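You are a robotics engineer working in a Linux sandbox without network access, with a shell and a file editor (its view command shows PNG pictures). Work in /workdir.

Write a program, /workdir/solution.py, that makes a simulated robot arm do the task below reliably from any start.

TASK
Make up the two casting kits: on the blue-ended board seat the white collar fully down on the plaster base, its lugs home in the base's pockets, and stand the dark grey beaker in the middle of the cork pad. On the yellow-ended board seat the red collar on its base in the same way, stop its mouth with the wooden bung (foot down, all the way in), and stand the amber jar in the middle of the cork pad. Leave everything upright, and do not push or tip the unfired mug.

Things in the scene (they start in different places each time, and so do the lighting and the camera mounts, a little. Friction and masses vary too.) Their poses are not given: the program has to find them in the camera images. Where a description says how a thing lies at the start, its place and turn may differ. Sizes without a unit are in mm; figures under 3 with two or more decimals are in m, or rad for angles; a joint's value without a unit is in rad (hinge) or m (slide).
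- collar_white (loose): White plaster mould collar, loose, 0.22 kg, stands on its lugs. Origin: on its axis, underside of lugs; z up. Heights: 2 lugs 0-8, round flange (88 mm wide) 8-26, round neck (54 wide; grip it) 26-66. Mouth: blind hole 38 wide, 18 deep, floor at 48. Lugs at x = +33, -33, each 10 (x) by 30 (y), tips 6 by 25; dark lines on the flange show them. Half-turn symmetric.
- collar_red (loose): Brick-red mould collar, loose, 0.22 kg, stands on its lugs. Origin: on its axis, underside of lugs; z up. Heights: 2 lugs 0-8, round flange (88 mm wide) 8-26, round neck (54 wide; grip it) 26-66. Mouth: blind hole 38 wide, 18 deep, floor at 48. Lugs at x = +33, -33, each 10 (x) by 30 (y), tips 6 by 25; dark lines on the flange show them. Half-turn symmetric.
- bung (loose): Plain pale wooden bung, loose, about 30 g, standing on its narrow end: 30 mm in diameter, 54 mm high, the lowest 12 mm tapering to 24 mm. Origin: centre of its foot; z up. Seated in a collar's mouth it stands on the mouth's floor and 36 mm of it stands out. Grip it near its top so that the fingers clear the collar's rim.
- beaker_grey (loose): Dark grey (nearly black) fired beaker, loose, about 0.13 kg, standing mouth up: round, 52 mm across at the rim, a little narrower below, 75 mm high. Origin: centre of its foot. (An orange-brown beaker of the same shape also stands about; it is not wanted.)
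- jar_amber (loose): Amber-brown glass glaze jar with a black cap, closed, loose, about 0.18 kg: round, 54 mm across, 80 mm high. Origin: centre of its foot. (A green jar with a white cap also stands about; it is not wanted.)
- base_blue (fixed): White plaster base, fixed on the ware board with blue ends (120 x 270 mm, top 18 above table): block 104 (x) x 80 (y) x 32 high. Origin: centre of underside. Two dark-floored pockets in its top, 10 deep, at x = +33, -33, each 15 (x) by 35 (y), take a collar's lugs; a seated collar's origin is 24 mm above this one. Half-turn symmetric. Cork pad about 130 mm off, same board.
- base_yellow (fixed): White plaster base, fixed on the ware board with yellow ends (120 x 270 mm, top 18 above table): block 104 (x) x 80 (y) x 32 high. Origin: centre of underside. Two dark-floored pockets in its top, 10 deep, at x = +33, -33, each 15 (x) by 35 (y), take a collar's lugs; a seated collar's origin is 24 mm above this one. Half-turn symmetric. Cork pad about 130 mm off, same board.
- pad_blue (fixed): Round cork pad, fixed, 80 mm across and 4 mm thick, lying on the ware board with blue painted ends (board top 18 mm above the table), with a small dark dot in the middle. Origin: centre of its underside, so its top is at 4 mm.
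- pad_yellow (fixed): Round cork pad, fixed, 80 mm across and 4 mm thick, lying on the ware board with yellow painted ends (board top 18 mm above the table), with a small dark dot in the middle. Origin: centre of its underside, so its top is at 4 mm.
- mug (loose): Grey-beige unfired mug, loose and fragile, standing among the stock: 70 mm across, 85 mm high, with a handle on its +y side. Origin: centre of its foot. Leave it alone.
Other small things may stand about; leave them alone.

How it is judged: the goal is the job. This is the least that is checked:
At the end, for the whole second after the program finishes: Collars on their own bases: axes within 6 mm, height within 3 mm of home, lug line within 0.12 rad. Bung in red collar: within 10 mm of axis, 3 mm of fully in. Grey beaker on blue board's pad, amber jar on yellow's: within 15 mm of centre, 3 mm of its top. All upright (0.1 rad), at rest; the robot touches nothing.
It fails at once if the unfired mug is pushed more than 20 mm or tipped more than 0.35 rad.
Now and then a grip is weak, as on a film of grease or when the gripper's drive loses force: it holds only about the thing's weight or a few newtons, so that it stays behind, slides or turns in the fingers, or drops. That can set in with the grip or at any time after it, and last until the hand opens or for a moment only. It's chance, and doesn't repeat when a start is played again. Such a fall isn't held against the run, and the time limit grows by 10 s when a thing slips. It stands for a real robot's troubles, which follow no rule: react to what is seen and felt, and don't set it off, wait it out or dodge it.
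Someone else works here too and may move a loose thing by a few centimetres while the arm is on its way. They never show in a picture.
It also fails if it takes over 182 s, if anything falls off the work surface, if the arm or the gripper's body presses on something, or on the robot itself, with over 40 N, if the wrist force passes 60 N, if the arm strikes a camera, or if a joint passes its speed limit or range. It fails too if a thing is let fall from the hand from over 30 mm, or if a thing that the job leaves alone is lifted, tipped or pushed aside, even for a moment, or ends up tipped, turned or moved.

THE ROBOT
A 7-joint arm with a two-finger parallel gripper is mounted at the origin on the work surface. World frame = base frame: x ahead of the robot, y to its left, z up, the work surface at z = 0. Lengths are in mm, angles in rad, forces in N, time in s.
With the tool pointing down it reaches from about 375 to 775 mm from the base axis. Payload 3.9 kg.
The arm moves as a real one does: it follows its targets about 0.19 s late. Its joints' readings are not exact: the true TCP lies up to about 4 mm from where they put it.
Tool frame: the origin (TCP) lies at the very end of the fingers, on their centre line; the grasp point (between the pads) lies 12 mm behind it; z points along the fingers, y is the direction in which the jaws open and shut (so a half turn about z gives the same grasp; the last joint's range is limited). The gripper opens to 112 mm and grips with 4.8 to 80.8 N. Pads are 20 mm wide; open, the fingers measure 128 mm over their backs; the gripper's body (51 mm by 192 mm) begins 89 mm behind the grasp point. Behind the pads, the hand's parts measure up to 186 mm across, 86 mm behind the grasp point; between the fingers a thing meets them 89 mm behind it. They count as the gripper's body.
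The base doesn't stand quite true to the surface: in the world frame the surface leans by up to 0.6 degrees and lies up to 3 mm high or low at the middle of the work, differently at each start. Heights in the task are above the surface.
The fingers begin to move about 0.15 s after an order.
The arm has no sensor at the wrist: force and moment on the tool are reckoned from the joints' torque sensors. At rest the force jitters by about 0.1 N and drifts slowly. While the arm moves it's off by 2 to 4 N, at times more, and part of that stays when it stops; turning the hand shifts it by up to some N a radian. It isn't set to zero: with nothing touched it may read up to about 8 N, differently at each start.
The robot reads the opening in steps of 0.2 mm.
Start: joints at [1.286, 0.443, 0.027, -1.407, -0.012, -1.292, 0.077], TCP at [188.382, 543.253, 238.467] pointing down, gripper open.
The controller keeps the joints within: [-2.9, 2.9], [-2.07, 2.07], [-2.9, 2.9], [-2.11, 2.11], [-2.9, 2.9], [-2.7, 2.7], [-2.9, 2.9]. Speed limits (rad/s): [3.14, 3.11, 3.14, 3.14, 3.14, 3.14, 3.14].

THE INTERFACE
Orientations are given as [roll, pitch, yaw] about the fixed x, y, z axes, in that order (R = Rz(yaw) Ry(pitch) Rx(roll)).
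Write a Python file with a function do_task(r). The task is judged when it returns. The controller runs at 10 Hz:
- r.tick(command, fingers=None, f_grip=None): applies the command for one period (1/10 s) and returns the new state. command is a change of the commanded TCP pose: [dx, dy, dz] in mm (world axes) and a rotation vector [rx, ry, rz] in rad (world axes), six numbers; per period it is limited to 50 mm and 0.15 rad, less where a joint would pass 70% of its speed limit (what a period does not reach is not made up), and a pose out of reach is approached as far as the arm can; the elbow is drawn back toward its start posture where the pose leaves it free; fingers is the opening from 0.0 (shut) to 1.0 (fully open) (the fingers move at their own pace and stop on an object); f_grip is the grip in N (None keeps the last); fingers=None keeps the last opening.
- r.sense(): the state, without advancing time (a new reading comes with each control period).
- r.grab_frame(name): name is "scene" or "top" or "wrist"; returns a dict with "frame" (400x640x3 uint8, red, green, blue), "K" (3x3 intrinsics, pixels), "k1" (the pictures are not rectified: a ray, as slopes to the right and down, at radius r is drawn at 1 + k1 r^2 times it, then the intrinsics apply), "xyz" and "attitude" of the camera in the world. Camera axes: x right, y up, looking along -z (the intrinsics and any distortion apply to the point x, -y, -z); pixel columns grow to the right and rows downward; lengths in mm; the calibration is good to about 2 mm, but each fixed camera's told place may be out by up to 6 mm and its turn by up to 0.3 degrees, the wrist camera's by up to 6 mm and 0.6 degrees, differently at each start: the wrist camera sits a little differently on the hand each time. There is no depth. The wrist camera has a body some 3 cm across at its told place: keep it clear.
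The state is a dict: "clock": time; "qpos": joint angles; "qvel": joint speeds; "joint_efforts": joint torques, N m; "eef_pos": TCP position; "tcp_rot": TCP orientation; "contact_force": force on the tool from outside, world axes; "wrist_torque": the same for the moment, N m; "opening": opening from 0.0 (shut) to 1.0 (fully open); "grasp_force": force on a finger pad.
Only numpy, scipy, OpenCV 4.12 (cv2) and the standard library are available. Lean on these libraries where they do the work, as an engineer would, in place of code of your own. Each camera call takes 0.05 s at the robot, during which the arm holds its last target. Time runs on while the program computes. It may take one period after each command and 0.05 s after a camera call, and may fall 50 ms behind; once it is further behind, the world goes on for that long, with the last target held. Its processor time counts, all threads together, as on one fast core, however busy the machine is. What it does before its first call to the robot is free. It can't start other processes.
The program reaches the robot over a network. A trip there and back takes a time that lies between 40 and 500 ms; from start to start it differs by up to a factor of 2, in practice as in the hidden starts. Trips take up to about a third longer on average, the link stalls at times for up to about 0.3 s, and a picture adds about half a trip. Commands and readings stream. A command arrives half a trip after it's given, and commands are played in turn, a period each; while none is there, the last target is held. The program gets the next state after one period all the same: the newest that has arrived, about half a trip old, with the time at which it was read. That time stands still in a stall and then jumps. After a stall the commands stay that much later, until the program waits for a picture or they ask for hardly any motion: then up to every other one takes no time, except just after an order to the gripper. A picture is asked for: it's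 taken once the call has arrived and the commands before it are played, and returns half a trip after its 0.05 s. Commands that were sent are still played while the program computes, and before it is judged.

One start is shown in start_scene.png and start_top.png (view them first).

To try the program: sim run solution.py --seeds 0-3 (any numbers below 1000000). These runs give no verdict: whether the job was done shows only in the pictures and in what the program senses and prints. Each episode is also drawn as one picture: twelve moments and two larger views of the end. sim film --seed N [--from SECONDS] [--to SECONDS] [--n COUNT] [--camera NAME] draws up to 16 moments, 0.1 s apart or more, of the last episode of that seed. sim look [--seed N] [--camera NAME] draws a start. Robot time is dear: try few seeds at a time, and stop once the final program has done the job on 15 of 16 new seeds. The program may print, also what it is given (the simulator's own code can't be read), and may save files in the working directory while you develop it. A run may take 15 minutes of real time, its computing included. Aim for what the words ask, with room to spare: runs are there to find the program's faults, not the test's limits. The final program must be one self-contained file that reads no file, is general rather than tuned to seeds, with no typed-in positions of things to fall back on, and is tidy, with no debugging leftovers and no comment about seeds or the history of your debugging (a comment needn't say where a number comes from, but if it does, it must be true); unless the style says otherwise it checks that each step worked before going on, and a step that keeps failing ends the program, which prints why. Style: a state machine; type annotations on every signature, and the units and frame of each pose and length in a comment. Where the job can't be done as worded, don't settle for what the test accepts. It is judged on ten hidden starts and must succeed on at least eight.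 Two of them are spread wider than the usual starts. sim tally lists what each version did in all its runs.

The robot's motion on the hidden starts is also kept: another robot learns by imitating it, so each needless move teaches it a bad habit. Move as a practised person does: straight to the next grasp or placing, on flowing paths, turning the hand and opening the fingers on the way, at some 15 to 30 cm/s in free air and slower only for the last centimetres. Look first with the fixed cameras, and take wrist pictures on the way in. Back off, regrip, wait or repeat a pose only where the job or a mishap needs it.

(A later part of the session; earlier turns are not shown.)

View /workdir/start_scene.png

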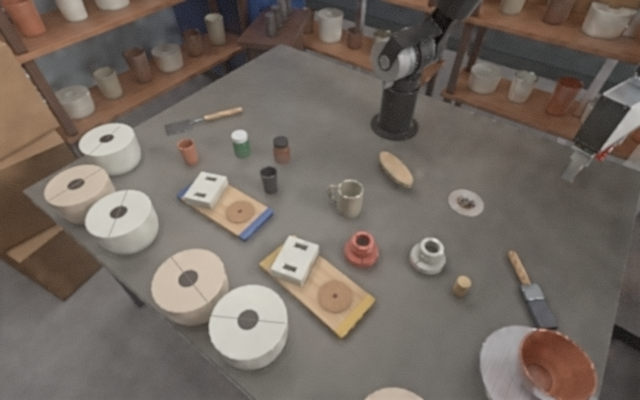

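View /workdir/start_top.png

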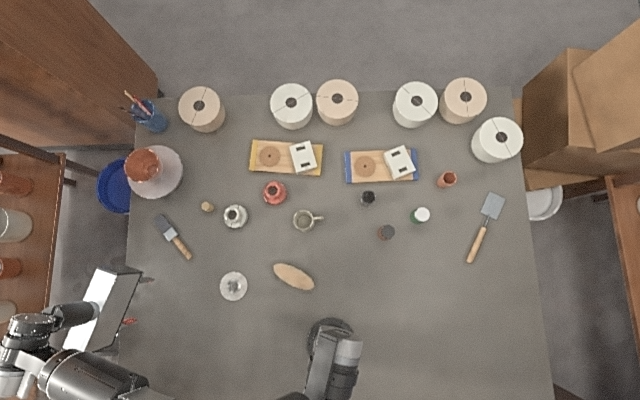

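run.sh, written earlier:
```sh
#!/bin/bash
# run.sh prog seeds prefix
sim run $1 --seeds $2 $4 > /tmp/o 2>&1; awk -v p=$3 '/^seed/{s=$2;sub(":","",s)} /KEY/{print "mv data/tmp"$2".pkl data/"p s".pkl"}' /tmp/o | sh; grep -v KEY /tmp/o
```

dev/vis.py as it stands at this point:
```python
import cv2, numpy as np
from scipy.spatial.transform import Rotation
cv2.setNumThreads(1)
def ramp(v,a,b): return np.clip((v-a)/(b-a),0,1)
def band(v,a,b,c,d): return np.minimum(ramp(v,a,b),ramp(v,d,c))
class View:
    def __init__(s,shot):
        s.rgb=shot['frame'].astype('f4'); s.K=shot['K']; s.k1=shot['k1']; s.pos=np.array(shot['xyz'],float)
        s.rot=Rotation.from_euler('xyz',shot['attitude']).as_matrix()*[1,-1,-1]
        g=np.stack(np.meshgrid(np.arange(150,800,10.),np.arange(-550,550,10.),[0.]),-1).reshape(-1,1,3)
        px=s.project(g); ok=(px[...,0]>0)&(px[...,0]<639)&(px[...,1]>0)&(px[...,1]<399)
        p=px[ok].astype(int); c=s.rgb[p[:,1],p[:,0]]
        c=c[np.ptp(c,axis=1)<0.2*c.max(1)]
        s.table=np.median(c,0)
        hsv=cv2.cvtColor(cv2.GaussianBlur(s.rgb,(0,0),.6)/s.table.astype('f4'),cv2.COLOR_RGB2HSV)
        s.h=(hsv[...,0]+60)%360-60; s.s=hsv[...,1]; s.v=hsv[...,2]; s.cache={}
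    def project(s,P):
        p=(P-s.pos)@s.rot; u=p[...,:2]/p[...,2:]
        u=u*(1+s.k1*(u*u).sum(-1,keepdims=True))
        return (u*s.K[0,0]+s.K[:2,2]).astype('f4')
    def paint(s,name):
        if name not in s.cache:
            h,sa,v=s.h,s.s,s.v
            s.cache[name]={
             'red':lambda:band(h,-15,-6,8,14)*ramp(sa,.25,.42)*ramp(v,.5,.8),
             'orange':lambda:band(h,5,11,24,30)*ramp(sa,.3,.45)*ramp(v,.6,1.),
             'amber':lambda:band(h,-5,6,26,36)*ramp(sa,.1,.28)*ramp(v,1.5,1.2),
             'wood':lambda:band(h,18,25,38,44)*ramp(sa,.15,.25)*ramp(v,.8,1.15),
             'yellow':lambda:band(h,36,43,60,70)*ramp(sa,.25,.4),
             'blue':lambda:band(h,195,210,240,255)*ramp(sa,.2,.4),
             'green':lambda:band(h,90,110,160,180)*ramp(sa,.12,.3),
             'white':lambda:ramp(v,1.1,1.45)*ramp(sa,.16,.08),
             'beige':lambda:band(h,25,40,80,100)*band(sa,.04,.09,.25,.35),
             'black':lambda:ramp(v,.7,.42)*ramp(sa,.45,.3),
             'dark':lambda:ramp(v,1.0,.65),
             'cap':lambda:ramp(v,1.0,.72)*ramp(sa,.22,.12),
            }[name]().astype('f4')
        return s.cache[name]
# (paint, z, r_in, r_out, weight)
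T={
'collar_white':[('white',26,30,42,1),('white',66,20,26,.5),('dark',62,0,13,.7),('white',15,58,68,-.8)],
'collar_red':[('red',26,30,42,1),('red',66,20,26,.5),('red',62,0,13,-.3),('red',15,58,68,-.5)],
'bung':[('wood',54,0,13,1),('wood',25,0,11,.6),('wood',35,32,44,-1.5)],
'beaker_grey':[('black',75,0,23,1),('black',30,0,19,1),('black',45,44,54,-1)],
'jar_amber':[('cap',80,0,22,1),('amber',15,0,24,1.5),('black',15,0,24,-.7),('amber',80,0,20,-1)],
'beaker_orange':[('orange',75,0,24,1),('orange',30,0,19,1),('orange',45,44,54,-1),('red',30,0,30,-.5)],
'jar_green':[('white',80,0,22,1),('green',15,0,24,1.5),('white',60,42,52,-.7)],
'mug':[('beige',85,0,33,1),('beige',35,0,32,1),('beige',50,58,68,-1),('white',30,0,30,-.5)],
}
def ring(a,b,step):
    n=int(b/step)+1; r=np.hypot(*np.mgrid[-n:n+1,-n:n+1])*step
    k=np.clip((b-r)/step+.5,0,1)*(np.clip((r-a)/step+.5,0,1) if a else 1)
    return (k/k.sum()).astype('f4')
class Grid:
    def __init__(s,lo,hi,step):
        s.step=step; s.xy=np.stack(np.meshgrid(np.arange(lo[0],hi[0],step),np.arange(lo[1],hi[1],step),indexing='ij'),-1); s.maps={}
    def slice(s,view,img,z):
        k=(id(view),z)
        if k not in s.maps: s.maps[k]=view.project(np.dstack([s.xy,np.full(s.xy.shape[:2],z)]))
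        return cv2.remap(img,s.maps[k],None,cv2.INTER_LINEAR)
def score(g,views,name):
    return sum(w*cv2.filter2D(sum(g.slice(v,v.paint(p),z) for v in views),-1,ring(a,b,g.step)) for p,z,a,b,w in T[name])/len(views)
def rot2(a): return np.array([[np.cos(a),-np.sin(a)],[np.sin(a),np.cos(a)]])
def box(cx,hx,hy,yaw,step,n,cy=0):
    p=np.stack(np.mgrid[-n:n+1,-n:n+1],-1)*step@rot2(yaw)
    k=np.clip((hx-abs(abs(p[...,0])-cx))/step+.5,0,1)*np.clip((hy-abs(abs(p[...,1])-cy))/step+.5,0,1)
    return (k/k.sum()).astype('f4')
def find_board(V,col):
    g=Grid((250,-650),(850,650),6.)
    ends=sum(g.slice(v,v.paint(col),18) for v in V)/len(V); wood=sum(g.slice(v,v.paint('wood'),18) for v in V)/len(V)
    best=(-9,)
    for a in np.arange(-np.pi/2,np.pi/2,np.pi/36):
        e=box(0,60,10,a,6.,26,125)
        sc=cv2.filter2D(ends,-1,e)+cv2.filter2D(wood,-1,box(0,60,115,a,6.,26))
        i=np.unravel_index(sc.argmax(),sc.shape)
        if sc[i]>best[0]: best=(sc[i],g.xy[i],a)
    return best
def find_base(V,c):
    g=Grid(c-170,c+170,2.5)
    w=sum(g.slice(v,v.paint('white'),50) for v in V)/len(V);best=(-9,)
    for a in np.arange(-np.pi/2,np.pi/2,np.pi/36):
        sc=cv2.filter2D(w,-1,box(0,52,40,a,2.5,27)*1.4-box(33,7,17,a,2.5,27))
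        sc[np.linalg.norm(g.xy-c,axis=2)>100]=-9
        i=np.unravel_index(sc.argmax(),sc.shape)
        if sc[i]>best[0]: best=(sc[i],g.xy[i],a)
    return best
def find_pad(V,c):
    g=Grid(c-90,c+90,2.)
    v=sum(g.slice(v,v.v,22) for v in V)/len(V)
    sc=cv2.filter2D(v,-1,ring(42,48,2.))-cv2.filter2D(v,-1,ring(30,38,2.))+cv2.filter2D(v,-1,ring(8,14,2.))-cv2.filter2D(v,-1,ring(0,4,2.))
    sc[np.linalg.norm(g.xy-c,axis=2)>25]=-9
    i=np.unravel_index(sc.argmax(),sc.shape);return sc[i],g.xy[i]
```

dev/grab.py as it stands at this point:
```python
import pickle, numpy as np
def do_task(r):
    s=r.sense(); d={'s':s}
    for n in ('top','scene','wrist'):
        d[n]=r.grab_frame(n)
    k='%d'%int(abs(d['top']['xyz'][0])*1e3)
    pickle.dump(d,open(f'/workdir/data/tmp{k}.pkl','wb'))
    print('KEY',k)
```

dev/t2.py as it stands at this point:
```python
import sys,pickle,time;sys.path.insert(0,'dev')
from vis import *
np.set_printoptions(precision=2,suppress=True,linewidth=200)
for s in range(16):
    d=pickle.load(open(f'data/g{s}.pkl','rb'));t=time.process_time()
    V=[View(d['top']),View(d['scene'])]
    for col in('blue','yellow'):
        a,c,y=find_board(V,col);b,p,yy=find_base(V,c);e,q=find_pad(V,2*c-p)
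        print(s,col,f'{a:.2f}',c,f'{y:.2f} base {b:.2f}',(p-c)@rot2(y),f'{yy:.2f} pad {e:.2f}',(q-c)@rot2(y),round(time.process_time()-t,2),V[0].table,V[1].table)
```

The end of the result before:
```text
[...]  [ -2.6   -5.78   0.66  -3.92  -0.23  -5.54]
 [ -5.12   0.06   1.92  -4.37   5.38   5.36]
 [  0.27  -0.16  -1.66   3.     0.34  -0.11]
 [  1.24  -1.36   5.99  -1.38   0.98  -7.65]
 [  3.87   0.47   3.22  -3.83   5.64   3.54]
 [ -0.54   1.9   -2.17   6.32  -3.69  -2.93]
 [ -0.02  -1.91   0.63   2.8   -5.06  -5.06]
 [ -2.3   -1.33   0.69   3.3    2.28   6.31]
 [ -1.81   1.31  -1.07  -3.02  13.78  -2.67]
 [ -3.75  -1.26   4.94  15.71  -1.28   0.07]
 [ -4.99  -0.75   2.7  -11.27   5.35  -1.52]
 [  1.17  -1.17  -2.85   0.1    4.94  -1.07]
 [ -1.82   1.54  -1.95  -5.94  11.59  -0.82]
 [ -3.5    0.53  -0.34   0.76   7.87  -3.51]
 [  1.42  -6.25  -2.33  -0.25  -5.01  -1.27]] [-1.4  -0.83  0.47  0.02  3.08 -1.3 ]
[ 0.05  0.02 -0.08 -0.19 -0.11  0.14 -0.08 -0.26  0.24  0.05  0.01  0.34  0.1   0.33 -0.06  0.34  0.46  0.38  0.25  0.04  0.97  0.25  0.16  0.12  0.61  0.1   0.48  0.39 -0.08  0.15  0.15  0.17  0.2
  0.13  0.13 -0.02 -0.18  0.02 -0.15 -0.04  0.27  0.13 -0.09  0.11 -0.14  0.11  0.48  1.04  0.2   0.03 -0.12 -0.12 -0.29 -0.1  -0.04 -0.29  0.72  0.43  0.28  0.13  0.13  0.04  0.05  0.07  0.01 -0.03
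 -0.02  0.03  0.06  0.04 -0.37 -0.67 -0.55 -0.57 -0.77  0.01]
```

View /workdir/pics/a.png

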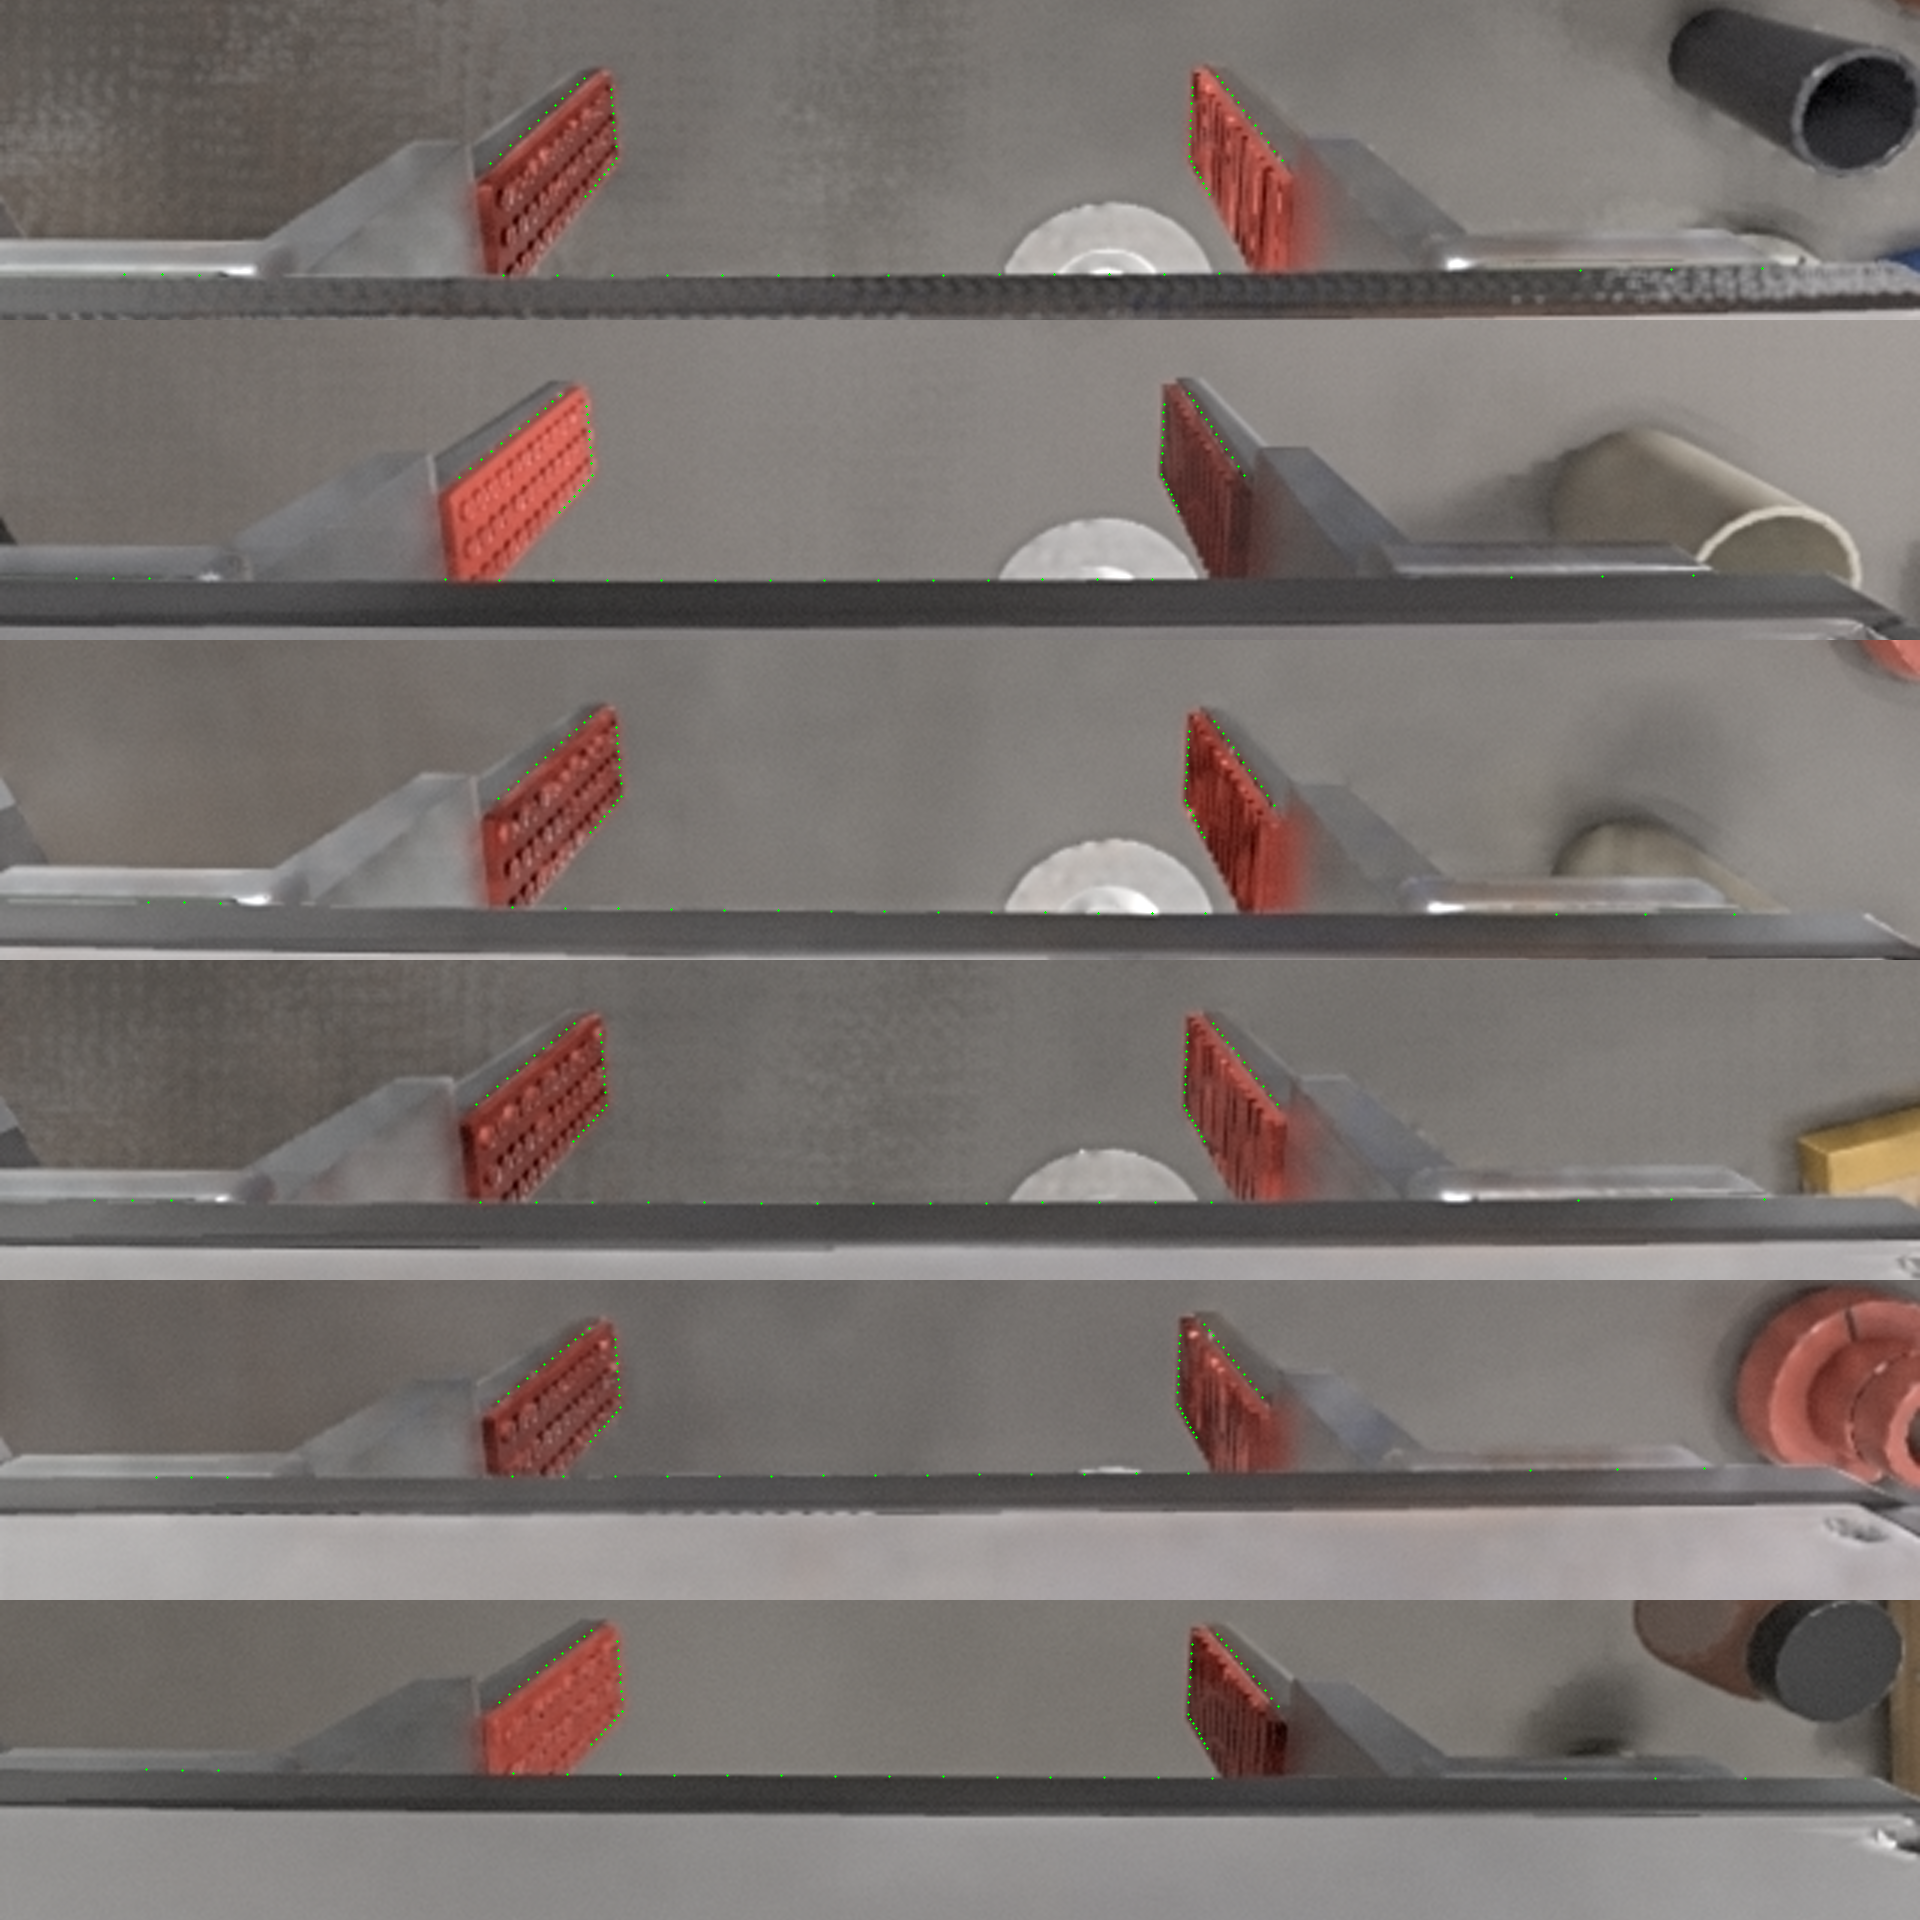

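```bash
cd /workdir; cat > dev/p1.py <<'E'
"""Make up the two casting kits: seat both collars, stop the red one, stand the beaker and the jar on their pads.

The fixed cameras find everything roughly, the wrist camera measures each thing and each place on the way in, and a
state machine carries the things over one by one, checking every step.

Lengths are in mm, angles in rad, forces in N. A pose is a 4x4 matrix, in the world frame (the robot's base frame)
unless its comment says otherwise. A thing's own frame has its origin under its foot and z up its axis. The tool
frame has its origin at the finger tips (TCP), z along the fingers, y along the jaws' travel and x toward the camera.
"""
from __future__ import annotations

import itertools
from dataclasses import dataclass, field
from enum import Enum, auto
from typing import Any, Callable, NamedTuple

import cv2
import numpy as np
from scipy.optimize import least_squares
from scipy.spatial.transform import Rotation

cv2.setNumThreads(1)
Array = np.ndarray


class GiveUp(Exception):
    """The job cannot go on; the message says why."""


# ---------------------------------------------------------------------------------------------------- geometry

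def make_pose(xyz: Any, rpy: Any = (0.0, 0.0, 0.0)) -> Array:
    """Pose from a position (mm) and roll, pitch, yaw (rad), in whichever frame these are given."""
    pose = np.eye(4)
    pose[:3, :3] = Rotation.from_euler("xyz", rpy).as_matrix()
    pose[:3, 3] = xyz
    return pose


def apply(pose: Array, points: Array) -> Array:
    """Points (..., 3; mm) taken from the pose's own frame into its parent frame."""
    return points @ pose[:3, :3].T + pose[:3, 3]


def turned(pose: Array, change: Array, pivot: Array) -> Array:
    """The pose turned by the rotation vector change[3:] about pivot and shifted by change[:3] (parent frame)."""
    motion = np.eye(4)
    motion[:3, :3] = cv2.Rodrigues(np.asarray(change[3:], float))[0]
    motion[:3, 3] = pivot - motion[:3, :3] @ pivot + change[:3]
    return motion @ pose


def yaw_of(pose: Array) -> float:
    """Heading (rad) of the pose's x axis about its parent's z."""
    return float(np.arctan2(pose[1, 0], pose[0, 0]))


def wrap(angle: Any, period: float = 2 * np.pi) -> Any:
    """The angle (rad) brought within half a period of zero."""
    return (angle + period / 2) % period - period / 2


def turn2(yaw: float) -> Array:
    """2x2 rotation by yaw (rad)."""
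    return np.array([[np.cos(yaw), -np.sin(yaw)], [np.sin(yaw), np.cos(yaw)]])


def circle(radius: float, z: float, count: int = 24) -> Array:
    """Points (mm, own frame) on a level circle about the z axis."""
    angles = np.linspace(0, 2 * np.pi, count, endpoint=False)
    return np.c_[radius * np.cos(angles), radius * np.sin(angles), np.full(count, z)]


def corners(*spans: tuple[float, float]) -> Array:
    """Corners (mm) of the box with the given x, y and z spans."""
    return np.array(list(itertools.product(*spans)), float)


# ------------------------------------------------------------------------------------------------------ models

class Edges(NamedTuple):
    """Points on a body's visible edges, one row each (mm, the body's own frame)."""
    points: Array
    along: Array   # direction of the edge
    out: Array     # direction from the body across the edge
    foot: Array    # z at which the edge shows instead when the wall below it faces the camera
    tint: Array    # RGB weights under which the body is brighter than what lies beyond the edge
    hole: Array    # whether it is the edge of a hole


LIGHTER, DARKER, REDDER, BLUER, WARMER = (1, 1, 1), (-1, -1, -1), (2, -2, 0), (0, 0, 2), (2, 0, -1)


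def joined(*parts: Edges) -> Edges:
    return Edges(*(np.concatenate(column) for column in zip(*parts)))


def line_edges(start: Any, end: Any, out: Any, tint: Any, count: int, hole: bool = False) -> Edges:
    """A straight edge from start to end (mm, own frame)."""
    points = np.linspace(start, end, count)
    along = (points[-1] - points[0]) / np.linalg.norm(points[-1] - points[0])
    return Edges(points, np.tile(along, (count, 1)), np.tile(out, (count, 1)), points[:, 2],
                 np.tile(tint, (count, 1)), np.full(count, hole))


def round_edges(radius: float, top: float, foot: float, tint: Any, count: int, hole: bool = False) -> Edges:
    """The outline of a round wall that runs from z = foot to z = top (mm, own frame)."""
    radial = circle(1.0, 0.0, count)
    return Edges(circle(radius, top, count), np.cross((0, 0, 1), radial), -radial if hole else radial,
                 np.full(count, float(foot)), np.tile(tint, (count, 1)), np.full(count, hole))


def oblong_edges(x: float, half: tuple[float, float], z: float, tint: Any, hole: bool = False) -> Edges:
    """The rim of a level oblong centred at (x, 0, z) with the given half sizes (mm, own frame)."""
    sides = []
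    for axis, sign in itertools.product((0, 1), (-1, 1)):
        out, span = np.eye(3)[axis] * sign, np.eye(3)[1 - axis] * (half[1 - axis] - 3)
        middle = np.array([x, 0, z]) + out * half[axis]
        sides.append(line_edges(middle - span, middle + span, -out if hole else out, tint,
                                int(half[1 - axis] / 3) + 1, hole))
    return joined(*sides)


class Patch(NamedTuple):
    """A level ring about a thing's axis that should (weight > 0) or should not show a paint (mm, own frame)."""
    paint: str
    z: float
    inner: float
    outer: float
    weight: float


@dataclass(frozen=True)
class Shape:
    """How a round thing looks and is held (mm, own frame)."""
    height: float
    radius: float                              # at its widest
    patches: tuple[Patch, ...]                 # for finding it
    edges: Edges | None = None                 # for measuring it
    top_radius: float = 0.0                    # of its top, which hides edges below it
    width: float = 0.0                         # between the pads
    grip_z: float = 0.0                        # height of the TCP when it is gripped
    lugs: bool = False


def collar(paint: str, tint: Any) -> Shape:
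    return Shape(66, 44, (Patch(paint, 26, 30, 42, 0.8), Patch(paint, 66, 20, 26, 0.4), Patch(paint, 60, 0, 13, -0.6),
                          Patch("dark", 60, 0, 13, 0.3), Patch(paint, 15, 58, 68, -0.7)),
                 joined(round_edges(44, 26, 8, tint, 60), round_edges(19, 66, 48, tint, 40, hole=True)),
                 top_radius=27, width=54, grip_z=36, lugs=True)


SHAPES = {
    "collar_white": collar("white", LIGHTER),
    "collar_red": collar("red", (2, 0, 0)),
    "bung": Shape(54, 15, (Patch("wood", 54, 0, 13, 0.9), Patch("wood", 28, 0, 11, 0.5), Patch("wood", 40, 28, 40, -1.4)),
                  round_edges(15, 54, 54, WARMER, 40), top_radius=15, width=30, grip_z=29),
    "beaker_grey": Shape(75, 26, (Patch("black", 75, 0, 23, 0.9), Patch("black", 35, 0, 18, 0.5),
                                  Patch("black", 50, 44, 54, -0.9)),
                         joined(round_edges(26, 75, 75, DARKER, 40), round_edges(23, 75, 75, LIGHTER, 40, hole=True)),
                         top_radius=26, width=51, grip_z=47),
    "jar_amber": Shape(80, 27, (Patch("cap", 80, 0, 22, 0.6), Patch("amber", 15, 0, 24, 1.3),
                                Patch("black", 15, 0, 24, -0.5), Patch("amber", 80, 0, 20, -0.8)),
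                       joined(round_edges(25, 80, 80, DARKER, 48), round_edges(27, 60, 0, (1, -1, -1), 32)),
                       top_radius=25, width=54, grip_z=45),
    "beaker_orange": Shape(75, 26, (Patch("orange", 75, 0, 24, 1), Patch("orange", 30, 0, 19, 1),
                                    Patch("orange", 45, 44, 54, -1), Patch("red", 30, 0, 30, -0.5))),
    "jar_green": Shape(80, 27, (Patch("white", 80, 0, 22, 0.6), Patch("green", 15, 0, 24, 1.2),
                                Patch("white", 60, 42, 52, -0.5))),
    "mug": Shape(85, 35, (Patch("beige", 85, 0, 33, 0.8), Patch("beige", 35, 0, 32, 0.8),
                          Patch("beige", 50, 58, 68, -0.8), Patch("white", 30, 0, 30, -0.4))),
}

BOARD_TOP = 18.0                 # mm above the surface
BOARD_HALF = (60.0, 135.0)       # mm, board frame
BASE_HEIGHT, PAD_HEIGHT = 32.0, 4.0   # mm above the board
SEAT_Z = 24.0                    # mm: a seated collar's origin in the base's frame
MOUTH_FLOOR = 48.0               # mm, collar frame
BASE_EDGES = joined(oblong_edges(0, (52, 40), BASE_HEIGHT, BLUER),
                    *(oblong_edges(x, (7.5, 17.5), BASE_HEIGHT, LIGHTER, hole=True) for x in (-33, 33)))
PAD_EDGES = joined(round_edges(40, PAD_HEIGHT, PAD_HEIGHT, DARKER, 40),
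                   round_edges(5, PAD_HEIGHT, PAD_HEIGHT, LIGHTER, 24, hole=True))

FULL_OPENING = 112.0             # mm
# What the wrist camera sees of the open hand (mm, tool frame): the red pads' outlines and the body's near edge.
FINGER_EDGES = joined(*(part for side in (-1, 1) for part in (
    line_edges((-6, side * 56, -2.0), (6, side * 56, -2.0), (0, -side, 0), REDDER, 10),
    line_edges((8.5, side * 60, -5), (8.5, side * 60, -44), (1, 0, 0), REDDER, 12),
    line_edges((-8.5, side * 56, -4), (-8.5, side * 56, -20), (-1, 0, 0), REDDER, 8))))
BODY_EDGE = line_edges((23.9, -50, -104.8), (23.9, 70, -104.8), (1, 0, 0), DARKER, 20)


# ------------------------------------------------------------------------------------------------------ vision

def ramp(value: Array, zero: float, one: float) -> Array:
    return np.clip((value - zero) / (one - zero), 0, 1)


def band(value: Array, a: float, b: float, c: float, d: float) -> Array:
    return np.minimum(ramp(value, a, b), ramp(value, d, c))


# How well a pixel matches each paint (0..1), from hue (degrees), saturation, and brightness relative to the table.
PAINTS: dict[str, Callable[[Array, Array, Array], Array]] = {
    "red": lambda h, s, v: band(h, -20, -10, 8, 14) * ramp(s, 0.22, 0.38) * ramp(v, 0.5, 0.8),
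    "orange": lambda h, s, v: band(h, 5, 11, 22, 28) * ramp(s, 0.3, 0.45) * ramp(v, 0.6, 1.0),
    "amber": lambda h, s, v: band(h, -10, 2, 26, 36) * ramp(s, 0.08, 0.24) * ramp(v, 1.5, 1.2),
    "wood": lambda h, s, v: band(h, 16, 23, 38, 44) * ramp(s, 0.13, 0.22) * ramp(v, 0.8, 1.15),
    "yellow": lambda h, s, v: band(h, 36, 43, 60, 70) * ramp(s, 0.22, 0.36),
    "blue": lambda h, s, v: band(h, 195, 210, 240, 255) * ramp(s, 0.2, 0.4),
    "green": lambda h, s, v: band(h, 90, 110, 160, 180) * ramp(s, 0.12, 0.3),
    "white": lambda h, s, v: ramp(v, 1.1, 1.45) * ramp(s, 0.16, 0.08),
    "beige": lambda h, s, v: band(h, 25, 40, 80, 100) * band(s, 0.04, 0.09, 0.25, 0.35),
    "black": lambda h, s, v: ramp(v, 0.7, 0.42) * ramp(s * v, 0.16, 0.1),
    "dark": lambda h, s, v: ramp(v, 1.0, 0.65),
    "cap": lambda h, s, v: ramp(v, 1.0, 0.72) * ramp(s, 0.22, 0.12),
    "anything": lambda h, s, v: np.maximum.reduce([ramp(v, 1.15, 1.3), ramp(s * v, 0.1, 0.18), ramp(v, 0.5, 0.4)]),
}


def camera_pose(shot: dict) -> Array:
    """The camera's told pose, with its axes turned to x right, y down, z ahead."""
    return make_pose(shot["xyz"], shot["attitude"]) @ np.diag([1.0, -1.0, -1.0, 1.0])


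class View:
    """A picture with its camera's pose; `clear` marks the pixels that the hand does not hide."""

    def __init__(self, shot: dict, pose: Array | None = None) -> None:
        self.rgb = cv2.GaussianBlur(shot["frame"].astype(np.float32), (0, 0), 0.6)
        self.lens, self.k1 = np.asarray(shot["K"]), shot["k1"]
        self.pose = camera_pose(shot) if pose is None else pose
        self.clear = np.ones(self.rgb.shape[:2], np.uint8)
        self._hsv: tuple[Array, ...] | None = None
        self._paints: dict[str, Array] = {}

    def project(self, points: Array) -> Array:
        """Pixels (column, row) of points (..., 3; mm, world frame)."""
        local = (points - self.pose[:3, 3]) @ self.pose[:3, :3]
        slopes = local[..., :2] / np.maximum(local[..., 2:], 1.0)
        radius2 = np.minimum(slopes[..., :1] ** 2 + slopes[..., 1:] ** 2, 4.0)
        return slopes * (1 + self.k1 * radius2) * np.diag(self.lens)[:2] + self.lens[:2, 2]

    def shows(self, pixels: Array) -> Array:
        """Whether each of the pixels (n, 2) lies in the picture and is not hidden."""
        return sample(self.clear, pixels[None], cv2.INTER_NEAREST)[0] > 0

    def cover(self, mask: Array, points: Array, margin: int) -> None:
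        """Zero the outline of the convex body with these points (mm, world frame), and margin pixels more, in mask."""
        outline = cv2.convexHull(np.round(self.project(points)).astype(np.int32))
        cv2.fillConvexPoly(mask, outline, 0)
        cv2.polylines(mask, [outline], True, 0, 2 * margin + 1)

    def paint(self, name: str) -> Array:
        """The match with a paint, pixel by pixel; the grey table serves as the white balance."""
        if self._hsv is None:
            pixels = self.project(WORK_AREA)
            colours = sample(self.rgb, pixels[self.shows(pixels)][None])[0]
            table = np.median(colours[np.ptp(colours, axis=1) <= 0.2 * colours.max(axis=1)], axis=0)
            hue, saturation, value = cv2.split(cv2.cvtColor(self.rgb / table, cv2.COLOR_RGB2HSV))
            self._hsv = (np.where(hue > 300, hue - 360, hue), saturation, value)
        if name not in self._paints:
            self._paints[name] = PAINTS[name](*self._hsv) * self.clear
        return self._paints[name]


def sample(image: Array, pixels: Array, mode: int = cv2.INTER_LINEAR) -> Array:
    """The image's values at pixels (rows, columns, 2); zero outside it."""
    return cv2.remap(image, pixels.astype(np.float32), None, mode)


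class Grid:
    """Places on the table (xy: mm, world frame) onto which pictures are projected at chosen heights."""

    def __init__(self, centre: Any, half: Any, step: float) -> None:
        low, high = np.subtract(centre, half), np.add(centre, half)
        self.step = step
        self.xy = np.stack(np.meshgrid(*(np.arange(a, b + step / 2, step) for a, b in zip(low, high)),
                                       indexing="ij"), axis=-1)
        self._pixels: dict[tuple[View, float], Array] = {}

    def level(self, view: View, image: Array, z: float) -> Array:
        """What an image of that view shows at each place, at height z (mm, world frame)."""
        if (view, z) not in self._pixels:
            self._pixels[view, z] = view.project(np.dstack([self.xy, np.full(self.xy.shape[:2], z)]))
        return sample(image, self._pixels[view, z])

    def paint(self, views: list[View], name: str, z: float) -> Array:
        return sum(self.level(view, view.paint(name), z) for view in views) / len(views)

    def offsets(self, reach: float) -> Array:
        """Offsets (mm) of the cells of a kernel with that reach (mm) from its centre."""
        cells = int(reach / self.step) + 1
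        return np.stack(np.mgrid[-cells:cells + 1, -cells:cells + 1], axis=-1) * self.step

    def ring(self, inner: float, outer: float) -> Array:
        """Kernel that averages over a ring (radii in mm)."""
        radius = np.linalg.norm(self.offsets(outer), axis=-1)
        kernel = ramp(abs(radius - (outer + inner) / 2 * (inner > 0)) - (outer - inner) / (2 if inner else 1),
                      self.step / 2, -self.step / 2)
        return kernel / kernel.sum()

    def oblongs(self, centre: Any, half: Any, yaw: float, reach: float) -> Array:
        """Kernel that averages over the oblongs at plus and minus centre (mm, in a frame turned by yaw)."""
        beyond = abs(abs(self.offsets(reach) @ turn2(yaw)) - centre) - half
        kernel = ramp(beyond, self.step / 2, -self.step / 2).prod(axis=-1)
        return kernel / kernel.sum()

    def distance(self, xy: Array) -> Array:
        return np.linalg.norm(self.xy - xy, axis=-1)

    def peak(self, scores: Array, allowed: Any = True) -> tuple[float, Array]:
        """The best allowed score and its place (mm, world frame)."""
        scores = np.where(allowed, scores, -np.inf)
        cell = np.unravel_index(np.argmax(scores), scores.shape)
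        return float(scores[cell]), self.xy[cell]

    def match(self, views: list[View], shape: Shape, z: float) -> Array:
        """Score for the shape standing at each place with its foot at height z (mm, world frame)."""
        return sum(patch.weight * cv2.filter2D(self.paint(views, patch.paint, z + patch.z), -1,
                                               self.ring(patch.inner, patch.outer)) for patch in shape.patches)


WORK_CENTRE, WORK_HALF = (500.0, 0.0), (380.0, 660.0)   # mm, world frame: the table within the arm's reach
WORK_AREA = np.insert(Grid(WORK_CENTRE, (300, 600), 12.0).xy.reshape(-1, 2), 2, 0.0, axis=1)


def find_board(views: list[View], colour: str) -> tuple[Array, Array, Array]:
    """Rough poses of the board with ends of that colour, of its base and of its pad."""
    yaws = np.arange(-np.pi / 2, np.pi / 2, np.pi / 36)
    grid = Grid(WORK_CENTRE, WORK_HALF, 8.0)
    ends, wood = grid.paint(views, colour, BOARD_TOP), grid.paint(views, "wood", BOARD_TOP)
    score, centre, heading = max(
        (grid.peak(cv2.filter2D(ends, -1, grid.oblongs((0, 125), (60, 10), yaw, 150))
                   + cv2.filter2D(wood, -1, grid.oblongs((0, 0), (60, 115), yaw, 150))) + (yaw,) for yaw in yaws),
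        key=lambda found: found[0])
    grid = Grid(centre, 150, 3.0)
    white, near = grid.paint(views, "white", BOARD_TOP + BASE_HEIGHT), grid.distance(centre) < 90
    base_score, base, base_yaw = max(
        (grid.peak(cv2.filter2D(white, -1, 1.4 * grid.oblongs((0, 0), (52, 40), yaw, 66)
                                - grid.oblongs((33, 0), (7, 17), yaw, 66)), near) + (yaw,) for yaw in yaws),
        key=lambda found: found[0])
    if score < 0.4 or base_score < 0.3:
        raise GiveUp(f"the {colour}-ended board and its base are not to be seen")
    grid = Grid(2 * centre - base, 80, 2.0)
    light = sum(grid.level(view, view.rgb[..., 0], BOARD_TOP + PAD_HEIGHT) for view in views)
    dark_disc_with_dot = sum(sign * cv2.filter2D(light, -1, grid.ring(inner, outer))
                             for sign, inner, outer in ((1, 42, 48), (-1, 30, 38), (1, 8, 14), (-1, 0, 4)))
    _, pad = grid.peak(dark_disc_with_dot, grid.distance(2 * centre - base) < 25)
    return (make_pose((*centre, 0), (0, 0, heading)), make_pose((*base, BOARD_TOP), (0, 0, base_yaw)),
            make_pose((*pad, BOARD_TOP)))


class Fit(NamedTuple):
    pose: Array
    seen: float      # share of the edges that is in view
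    support: float   # share of those in view that the picture bears out


def unobscured(view: View, points: Array, pose: Array, shape: Shape) -> Array:
    """Whether the thing's own top leaves each of its points (mm, own frame) in the camera's sight."""
    eye = apply(np.linalg.inv(pose), view.pose[:3, 3])
    crossing = points + (eye - points) * ((shape.height - points[:, 2]) / (eye[2] - points[:, 2]))[:, None]
    return (points[:, 2] >= shape.height) | (np.hypot(*crossing[:, :2].T) > shape.top_radius + 1.5)


def edges_in_view(view: View, edges: Edges, pose: Array, shape: Shape | None) -> tuple[Array, Array]:
    """The edge points (mm, own frame) of a body at that pose as this camera meets them, and which of them it sees."""
    points = edges.points.copy()
    facing = ((apply(np.linalg.inv(pose), view.pose[:3, 3]) - points) * edges.out).sum(axis=1) > 0
    points[facing, 2] = edges.foot[facing]
    seen = view.shows(view.project(apply(pose, points)))
    if shape is not None:
        seen &= edges.hole | unobscured(view, points, pose, shape)
    return points, seen


def fit_edges(view: View, edges: Edges, guess: Array, spread: Any, reach: float, shape: Shape | None = None,
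              pivot: Array | None = None) -> Fit:
    """Adjust a body's pose until its edges lie on those in the picture.

    spread: how far the guess may be out (3 x mm, then 3 x rad about pivot; world axes). reach: the same in pixels.
    """
    pivot = guess[:3, 3] if pivot is None else pivot
    spread, change, step = np.asarray(spread, float), np.zeros(6), 0.25
    across = np.arange(-reach - 4, reach + 4 + step, step)
    for stage, slack in enumerate((2.5, 1.5, 1.0)):
        pose = turned(guess, change * spread, pivot)
        points, seen = edges_in_view(view, edges, pose, shape)
        if seen.sum() < 12:
            return Fit(guess, 0.0, 0.0)
        points = points[seen]
        pixels = view.project(apply(pose, points))
        tangent = view.project(apply(pose, points + edges.along[seen])) - pixels
        normal = tangent[:, ::-1] * (1, -1) / np.linalg.norm(tangent, axis=1, keepdims=True)
        normal *= np.sign(((view.project(apply(pose, points + edges.out[seen])) - pixels) * normal).sum(1))[:, None]
        profile = sample(view.rgb, pixels[:, None] + across[:, None] * normal[:, None], cv2.INTER_CUBIC)
        drop = ((profile[:, :-6] - profile[:, 6:]) * edges.tint[seen][:, None]).sum(axis=2)
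        offsets, rows = across[3:-3], np.arange(len(points))
        strength = np.clip(drop, 0, None) / (np.clip(drop, 0, None) + 40)
        expected = np.zeros(len(points))
        if stage == 0:   # the shift in the picture that most edges agree on
            shifts = np.mgrid[-reach:reach + 0.1, -reach:reach + 0.1].reshape(2, -1).T
            moves = shifts[np.hypot(*shifts.T) <= reach] @ normal.T
            expected = moves[strength[rows, np.round((moves - offsets[0]) / step).astype(int)].sum(axis=1).argmax()]
        crest = (drop >= np.roll(drop, 1, axis=1)) & (drop > np.roll(drop, -1, axis=1))
        merit = crest * strength * np.exp(-0.5 * ((offsets - expected[:, None]) / slack) ** 2)
        best = merit.argmax(axis=1)
        weight = strength[rows, best] * (merit[rows, best] > 0.02)
        targets = pixels + normal * offsets[best][:, None]

        def misses(trial: Array) -> Array:
            return ((view.project(apply(turned(guess, trial * spread, pivot), points)) - targets) * normal).sum(axis=1)

        change = least_squares(lambda trial: np.r_[misses(trial) * weight * 2, trial], change,
                               loss="soft_l1", ftol=1e-3, max_nfev=8).x
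    support = np.mean((abs(misses(change)) < 1.0) & (weight > 0.2))
    return Fit(turned(guess, change * spread, pivot), float(seen.mean()), float(support))


def find_lug_line(view: View, pose: Array, shape: Shape) -> tuple[float, float]:
    """Angle (rad, in the given collar frame) of the dark lines on the flange, and how plainly they show (0..1)."""
    angles = np.radians(np.arange(360.0))
    radii = np.arange(30.0, 42.5, 1.5)[:, None]
    light, seen = [], True
    for aside in (0.0, -4.0, 4.0):   # mm beside the line
        points = np.dstack([radii * np.cos(angles + aside / radii), radii * np.sin(angles + aside / radii),
                            np.full((len(radii), 360), 26.0)]).reshape(-1, 3)
        pixels = view.project(apply(pose, points))
        seen = seen & view.shows(pixels) & unobscured(view, points, pose, shape)
        light.append(sample(view.rgb[..., 0], pixels[None])[0] + 1)
    darkness = (np.clip(1 - light[0] / np.minimum(light[1], light[2]), 0, 0.6) * seen).reshape(-1, 180)
    score = darkness.sum(axis=0) / (seen.reshape(-1, 180).sum(axis=0) + 3)
    around = np.argmax(score) + np.arange(-4, 5)
    return float(np.radians(np.average(around, weights=score[around % 180] + 1e-9))), float(score.max())


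def calibrate_mount(shot: dict, told: Array) -> Array:
    """The wrist camera's true pose (tool frame), from its told one and from how the fully open hand appears."""
    view = View(shot, told)
    spread = (3, 3, 3, 0.005, 0.005, 0.005)
    rough = fit_edges(view, FINGER_EDGES, np.eye(4), spread, 16, pivot=told[:3, 3])
    fit = fit_edges(view, joined(FINGER_EDGES, BODY_EDGE), rough.pose, spread, 1, pivot=told[:3, 3])
    if fit.support < 0.4:
        raise GiveUp("the wrist camera does not show the fingers")
    return np.linalg.inv(fit.pose) @ told
E
cat dev/p1.py > dev/ex2.py; cat >> dev/ex2.py <<'E'
import pickle
def do_task(r):
    s=r.sense(); T=r.grab_frame('top');S=r.grab_frame('scene');V=[View(T),View(S)]
    w0=r.grab_frame('wrist')
    B=[find_board(V,c) for c in('blue','yellow')];b=max(B,key=lambda b:b[1][1,3])
    cmd=np.r_[s['eef_pos'],s['tcp_rot'][2]];pics=[]
    def go(t):
        nonlocal cmd
        d=t-cmd;n=int(max(np.linalg.norm(d[:3])/20,abs(d[3])*10,3))+1;u=np.linspace(0,1,n+1);u=np.diff(u*u*(3-2*u))
        for a in u: r.tick([*d[:3]*a,0,0,d[3]*a])
        cmd=t
    p=b[1][:2,3];az=np.arctan2(p[1],p[0])
    for y,z,back,side in((1.6,120,20,0),(1.6,230,20,0),(0,230,20,0),(0,120,20,0),(0,120,100,0),(0,120,20,100),(0,120,20,-100),(-1.6,120,20,0),(-1.6,230,20,0)):
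        go(np.r_[p-turn2(az+y)@[back,side],z,az+y])
        pics.append(('mov',r.grab_frame('wrist'),r.sense()))
        for _ in range(3): r.tick(np.zeros(6))
        pics.append(('rest',r.grab_frame('wrist'),r.sense()))
    k='%d'%int(abs(T['xyz'][0])*1e3);print('KEY',k)
    pickle.dump((s,w0,b,pics),open(f'/workdir/data/tmp{k}.pkl','wb'))
E
cat > dev/t3.py <<'E'
import sys,pickle,time;sys.path.insert(0,'dev')
from p1 import *
np.set_printoptions(precision=2,suppress=True,linewidth=200)
for s in range(16):
    d=pickle.load(open(f'data/g{s}.pkl','rb'));st=d['s'];t=time.process_time()
    told=np.linalg.inv(make_pose(st['eef_pos'],st['tcp_rot']))@camera_pose(d['wrist'])
    m=calibrate_mount(d['wrist'],told)
    f=fit_edges(View(d['wrist'],m),joined(FINGER_EDGES,BODY_EDGE),np.eye(4),[1e-3]*3+[1e-6]*3,0)
    print(s,m[:3,3]-told[:3,3],Rotation.from_matrix(m[:3,:3]@told[:3,:3].T).as_rotvec()*1e3,f.support,round(time.process_time()-t,3))
E
python3 dev/t3.py; dev/run.sh dev/ex2.py 0-3 c
```

```text
0 [ 3.42 -0.84  0.75] [-3.42 -0.56  7.01] 1.0 0.027
1 [ 2.65  4.36 -0.7 ] [-4.06 -0.11  6.33] 1.0 0.026
2 [ 4.62 -0.   -1.62] [ 2.97 -1.38 -3.34] 0.9875 0.027
3 [0.02 0.69 1.38] [-1.87 -1.35  4.07] 0.9875 0.028
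4 [-1.71 -0.12 -4.83] [ 2.21  4.21 -7.65] 0.8125 0.028
5 [-4.48 -0.75 -3.17] [ 1.68  0.57 -2.99] 0.9875 0.027
6 [ 0.65 -0.7   3.  ] [-1.13 -0.71  2.97] 0.95 0.027
7 [ 0.07  2.81 -0.04] [0.13 1.76 5.96] 0.9875 0.027
8 [1.63 3.1  0.28] [ 3.56 -0.23 -3.8 ] 0.975 0.029
9 [ 1.52 -1.54  0.94] [  0.12 -10.14   2.84] 0.975 0.028
10 [ 3.57  5.05 -3.72] [-1.45 -2.47  6.78] 1.0 0.028
11 [ 4.53 -0.39 -2.98] [ 5.42  0.72 -0.36] 1.0 0.027
12 [-1.34  0.92  2.59] [-2.1  -2.02  0.84] 0.9875 0.031
13 [ 1.66 -2.26  1.87] [ 1.19 -9.59  0.4 ] 0.975 0.028
14 [ 3.   -0.51  0.29] [-2.27 -2.92  4.95] 0.9625 0.029
15 [-1.23  5.98  1.98] [-1.88  5.22  1.17] 0.9875 0.03
seed 0: ran (18.86 s, 0.23 s of it while the program computed)
  peaks (forces smoothed over 0.04 s; joint_speed as a share of its limit): {'wrist_N': 1.54, 'joint_speed': 0.42}
  printed:
seed 1: ran (19.01 s, 0.23 s of it while the program computed)
  peaks (forces smoothed over 0.04 s; joint_speed as a share of its limit): {'wrist_N': 1.55, 'joint_speed': 0.42}
  printed:
seed 2: ran (19.08 s, 0.23 s of it while the program computed)
  peaks (forces smoothed over 0.04 s; joint_speed as a share of its limit): {'wrist_N': 1.59, 'joint_speed': 0.42}; upsets: ['collar_white was moved 19 mm at 3.6 s']
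  printed:
seed 3: ran (19.22 s, 0.24 s of it while the program computed)
  peaks (forces smoothed over 0.04 s; joint_speed as a share of its limit): {'wrist_N': 1.5, 'joint_speed': 0.42}; upsets: ['collar_white was moved 25 mm at 2.3 s']
  printed:
seed 0 drawn, picture: /workdir/pics/film_24_0.png
seed 1 drawn, picture: /workdir/pics/film_24_1.png
seed 2 drawn, picture: /workdir/pics/film_24_2.png
seed 3 drawn, picture: /workdir/pics/film_24_3.png
4 run
```

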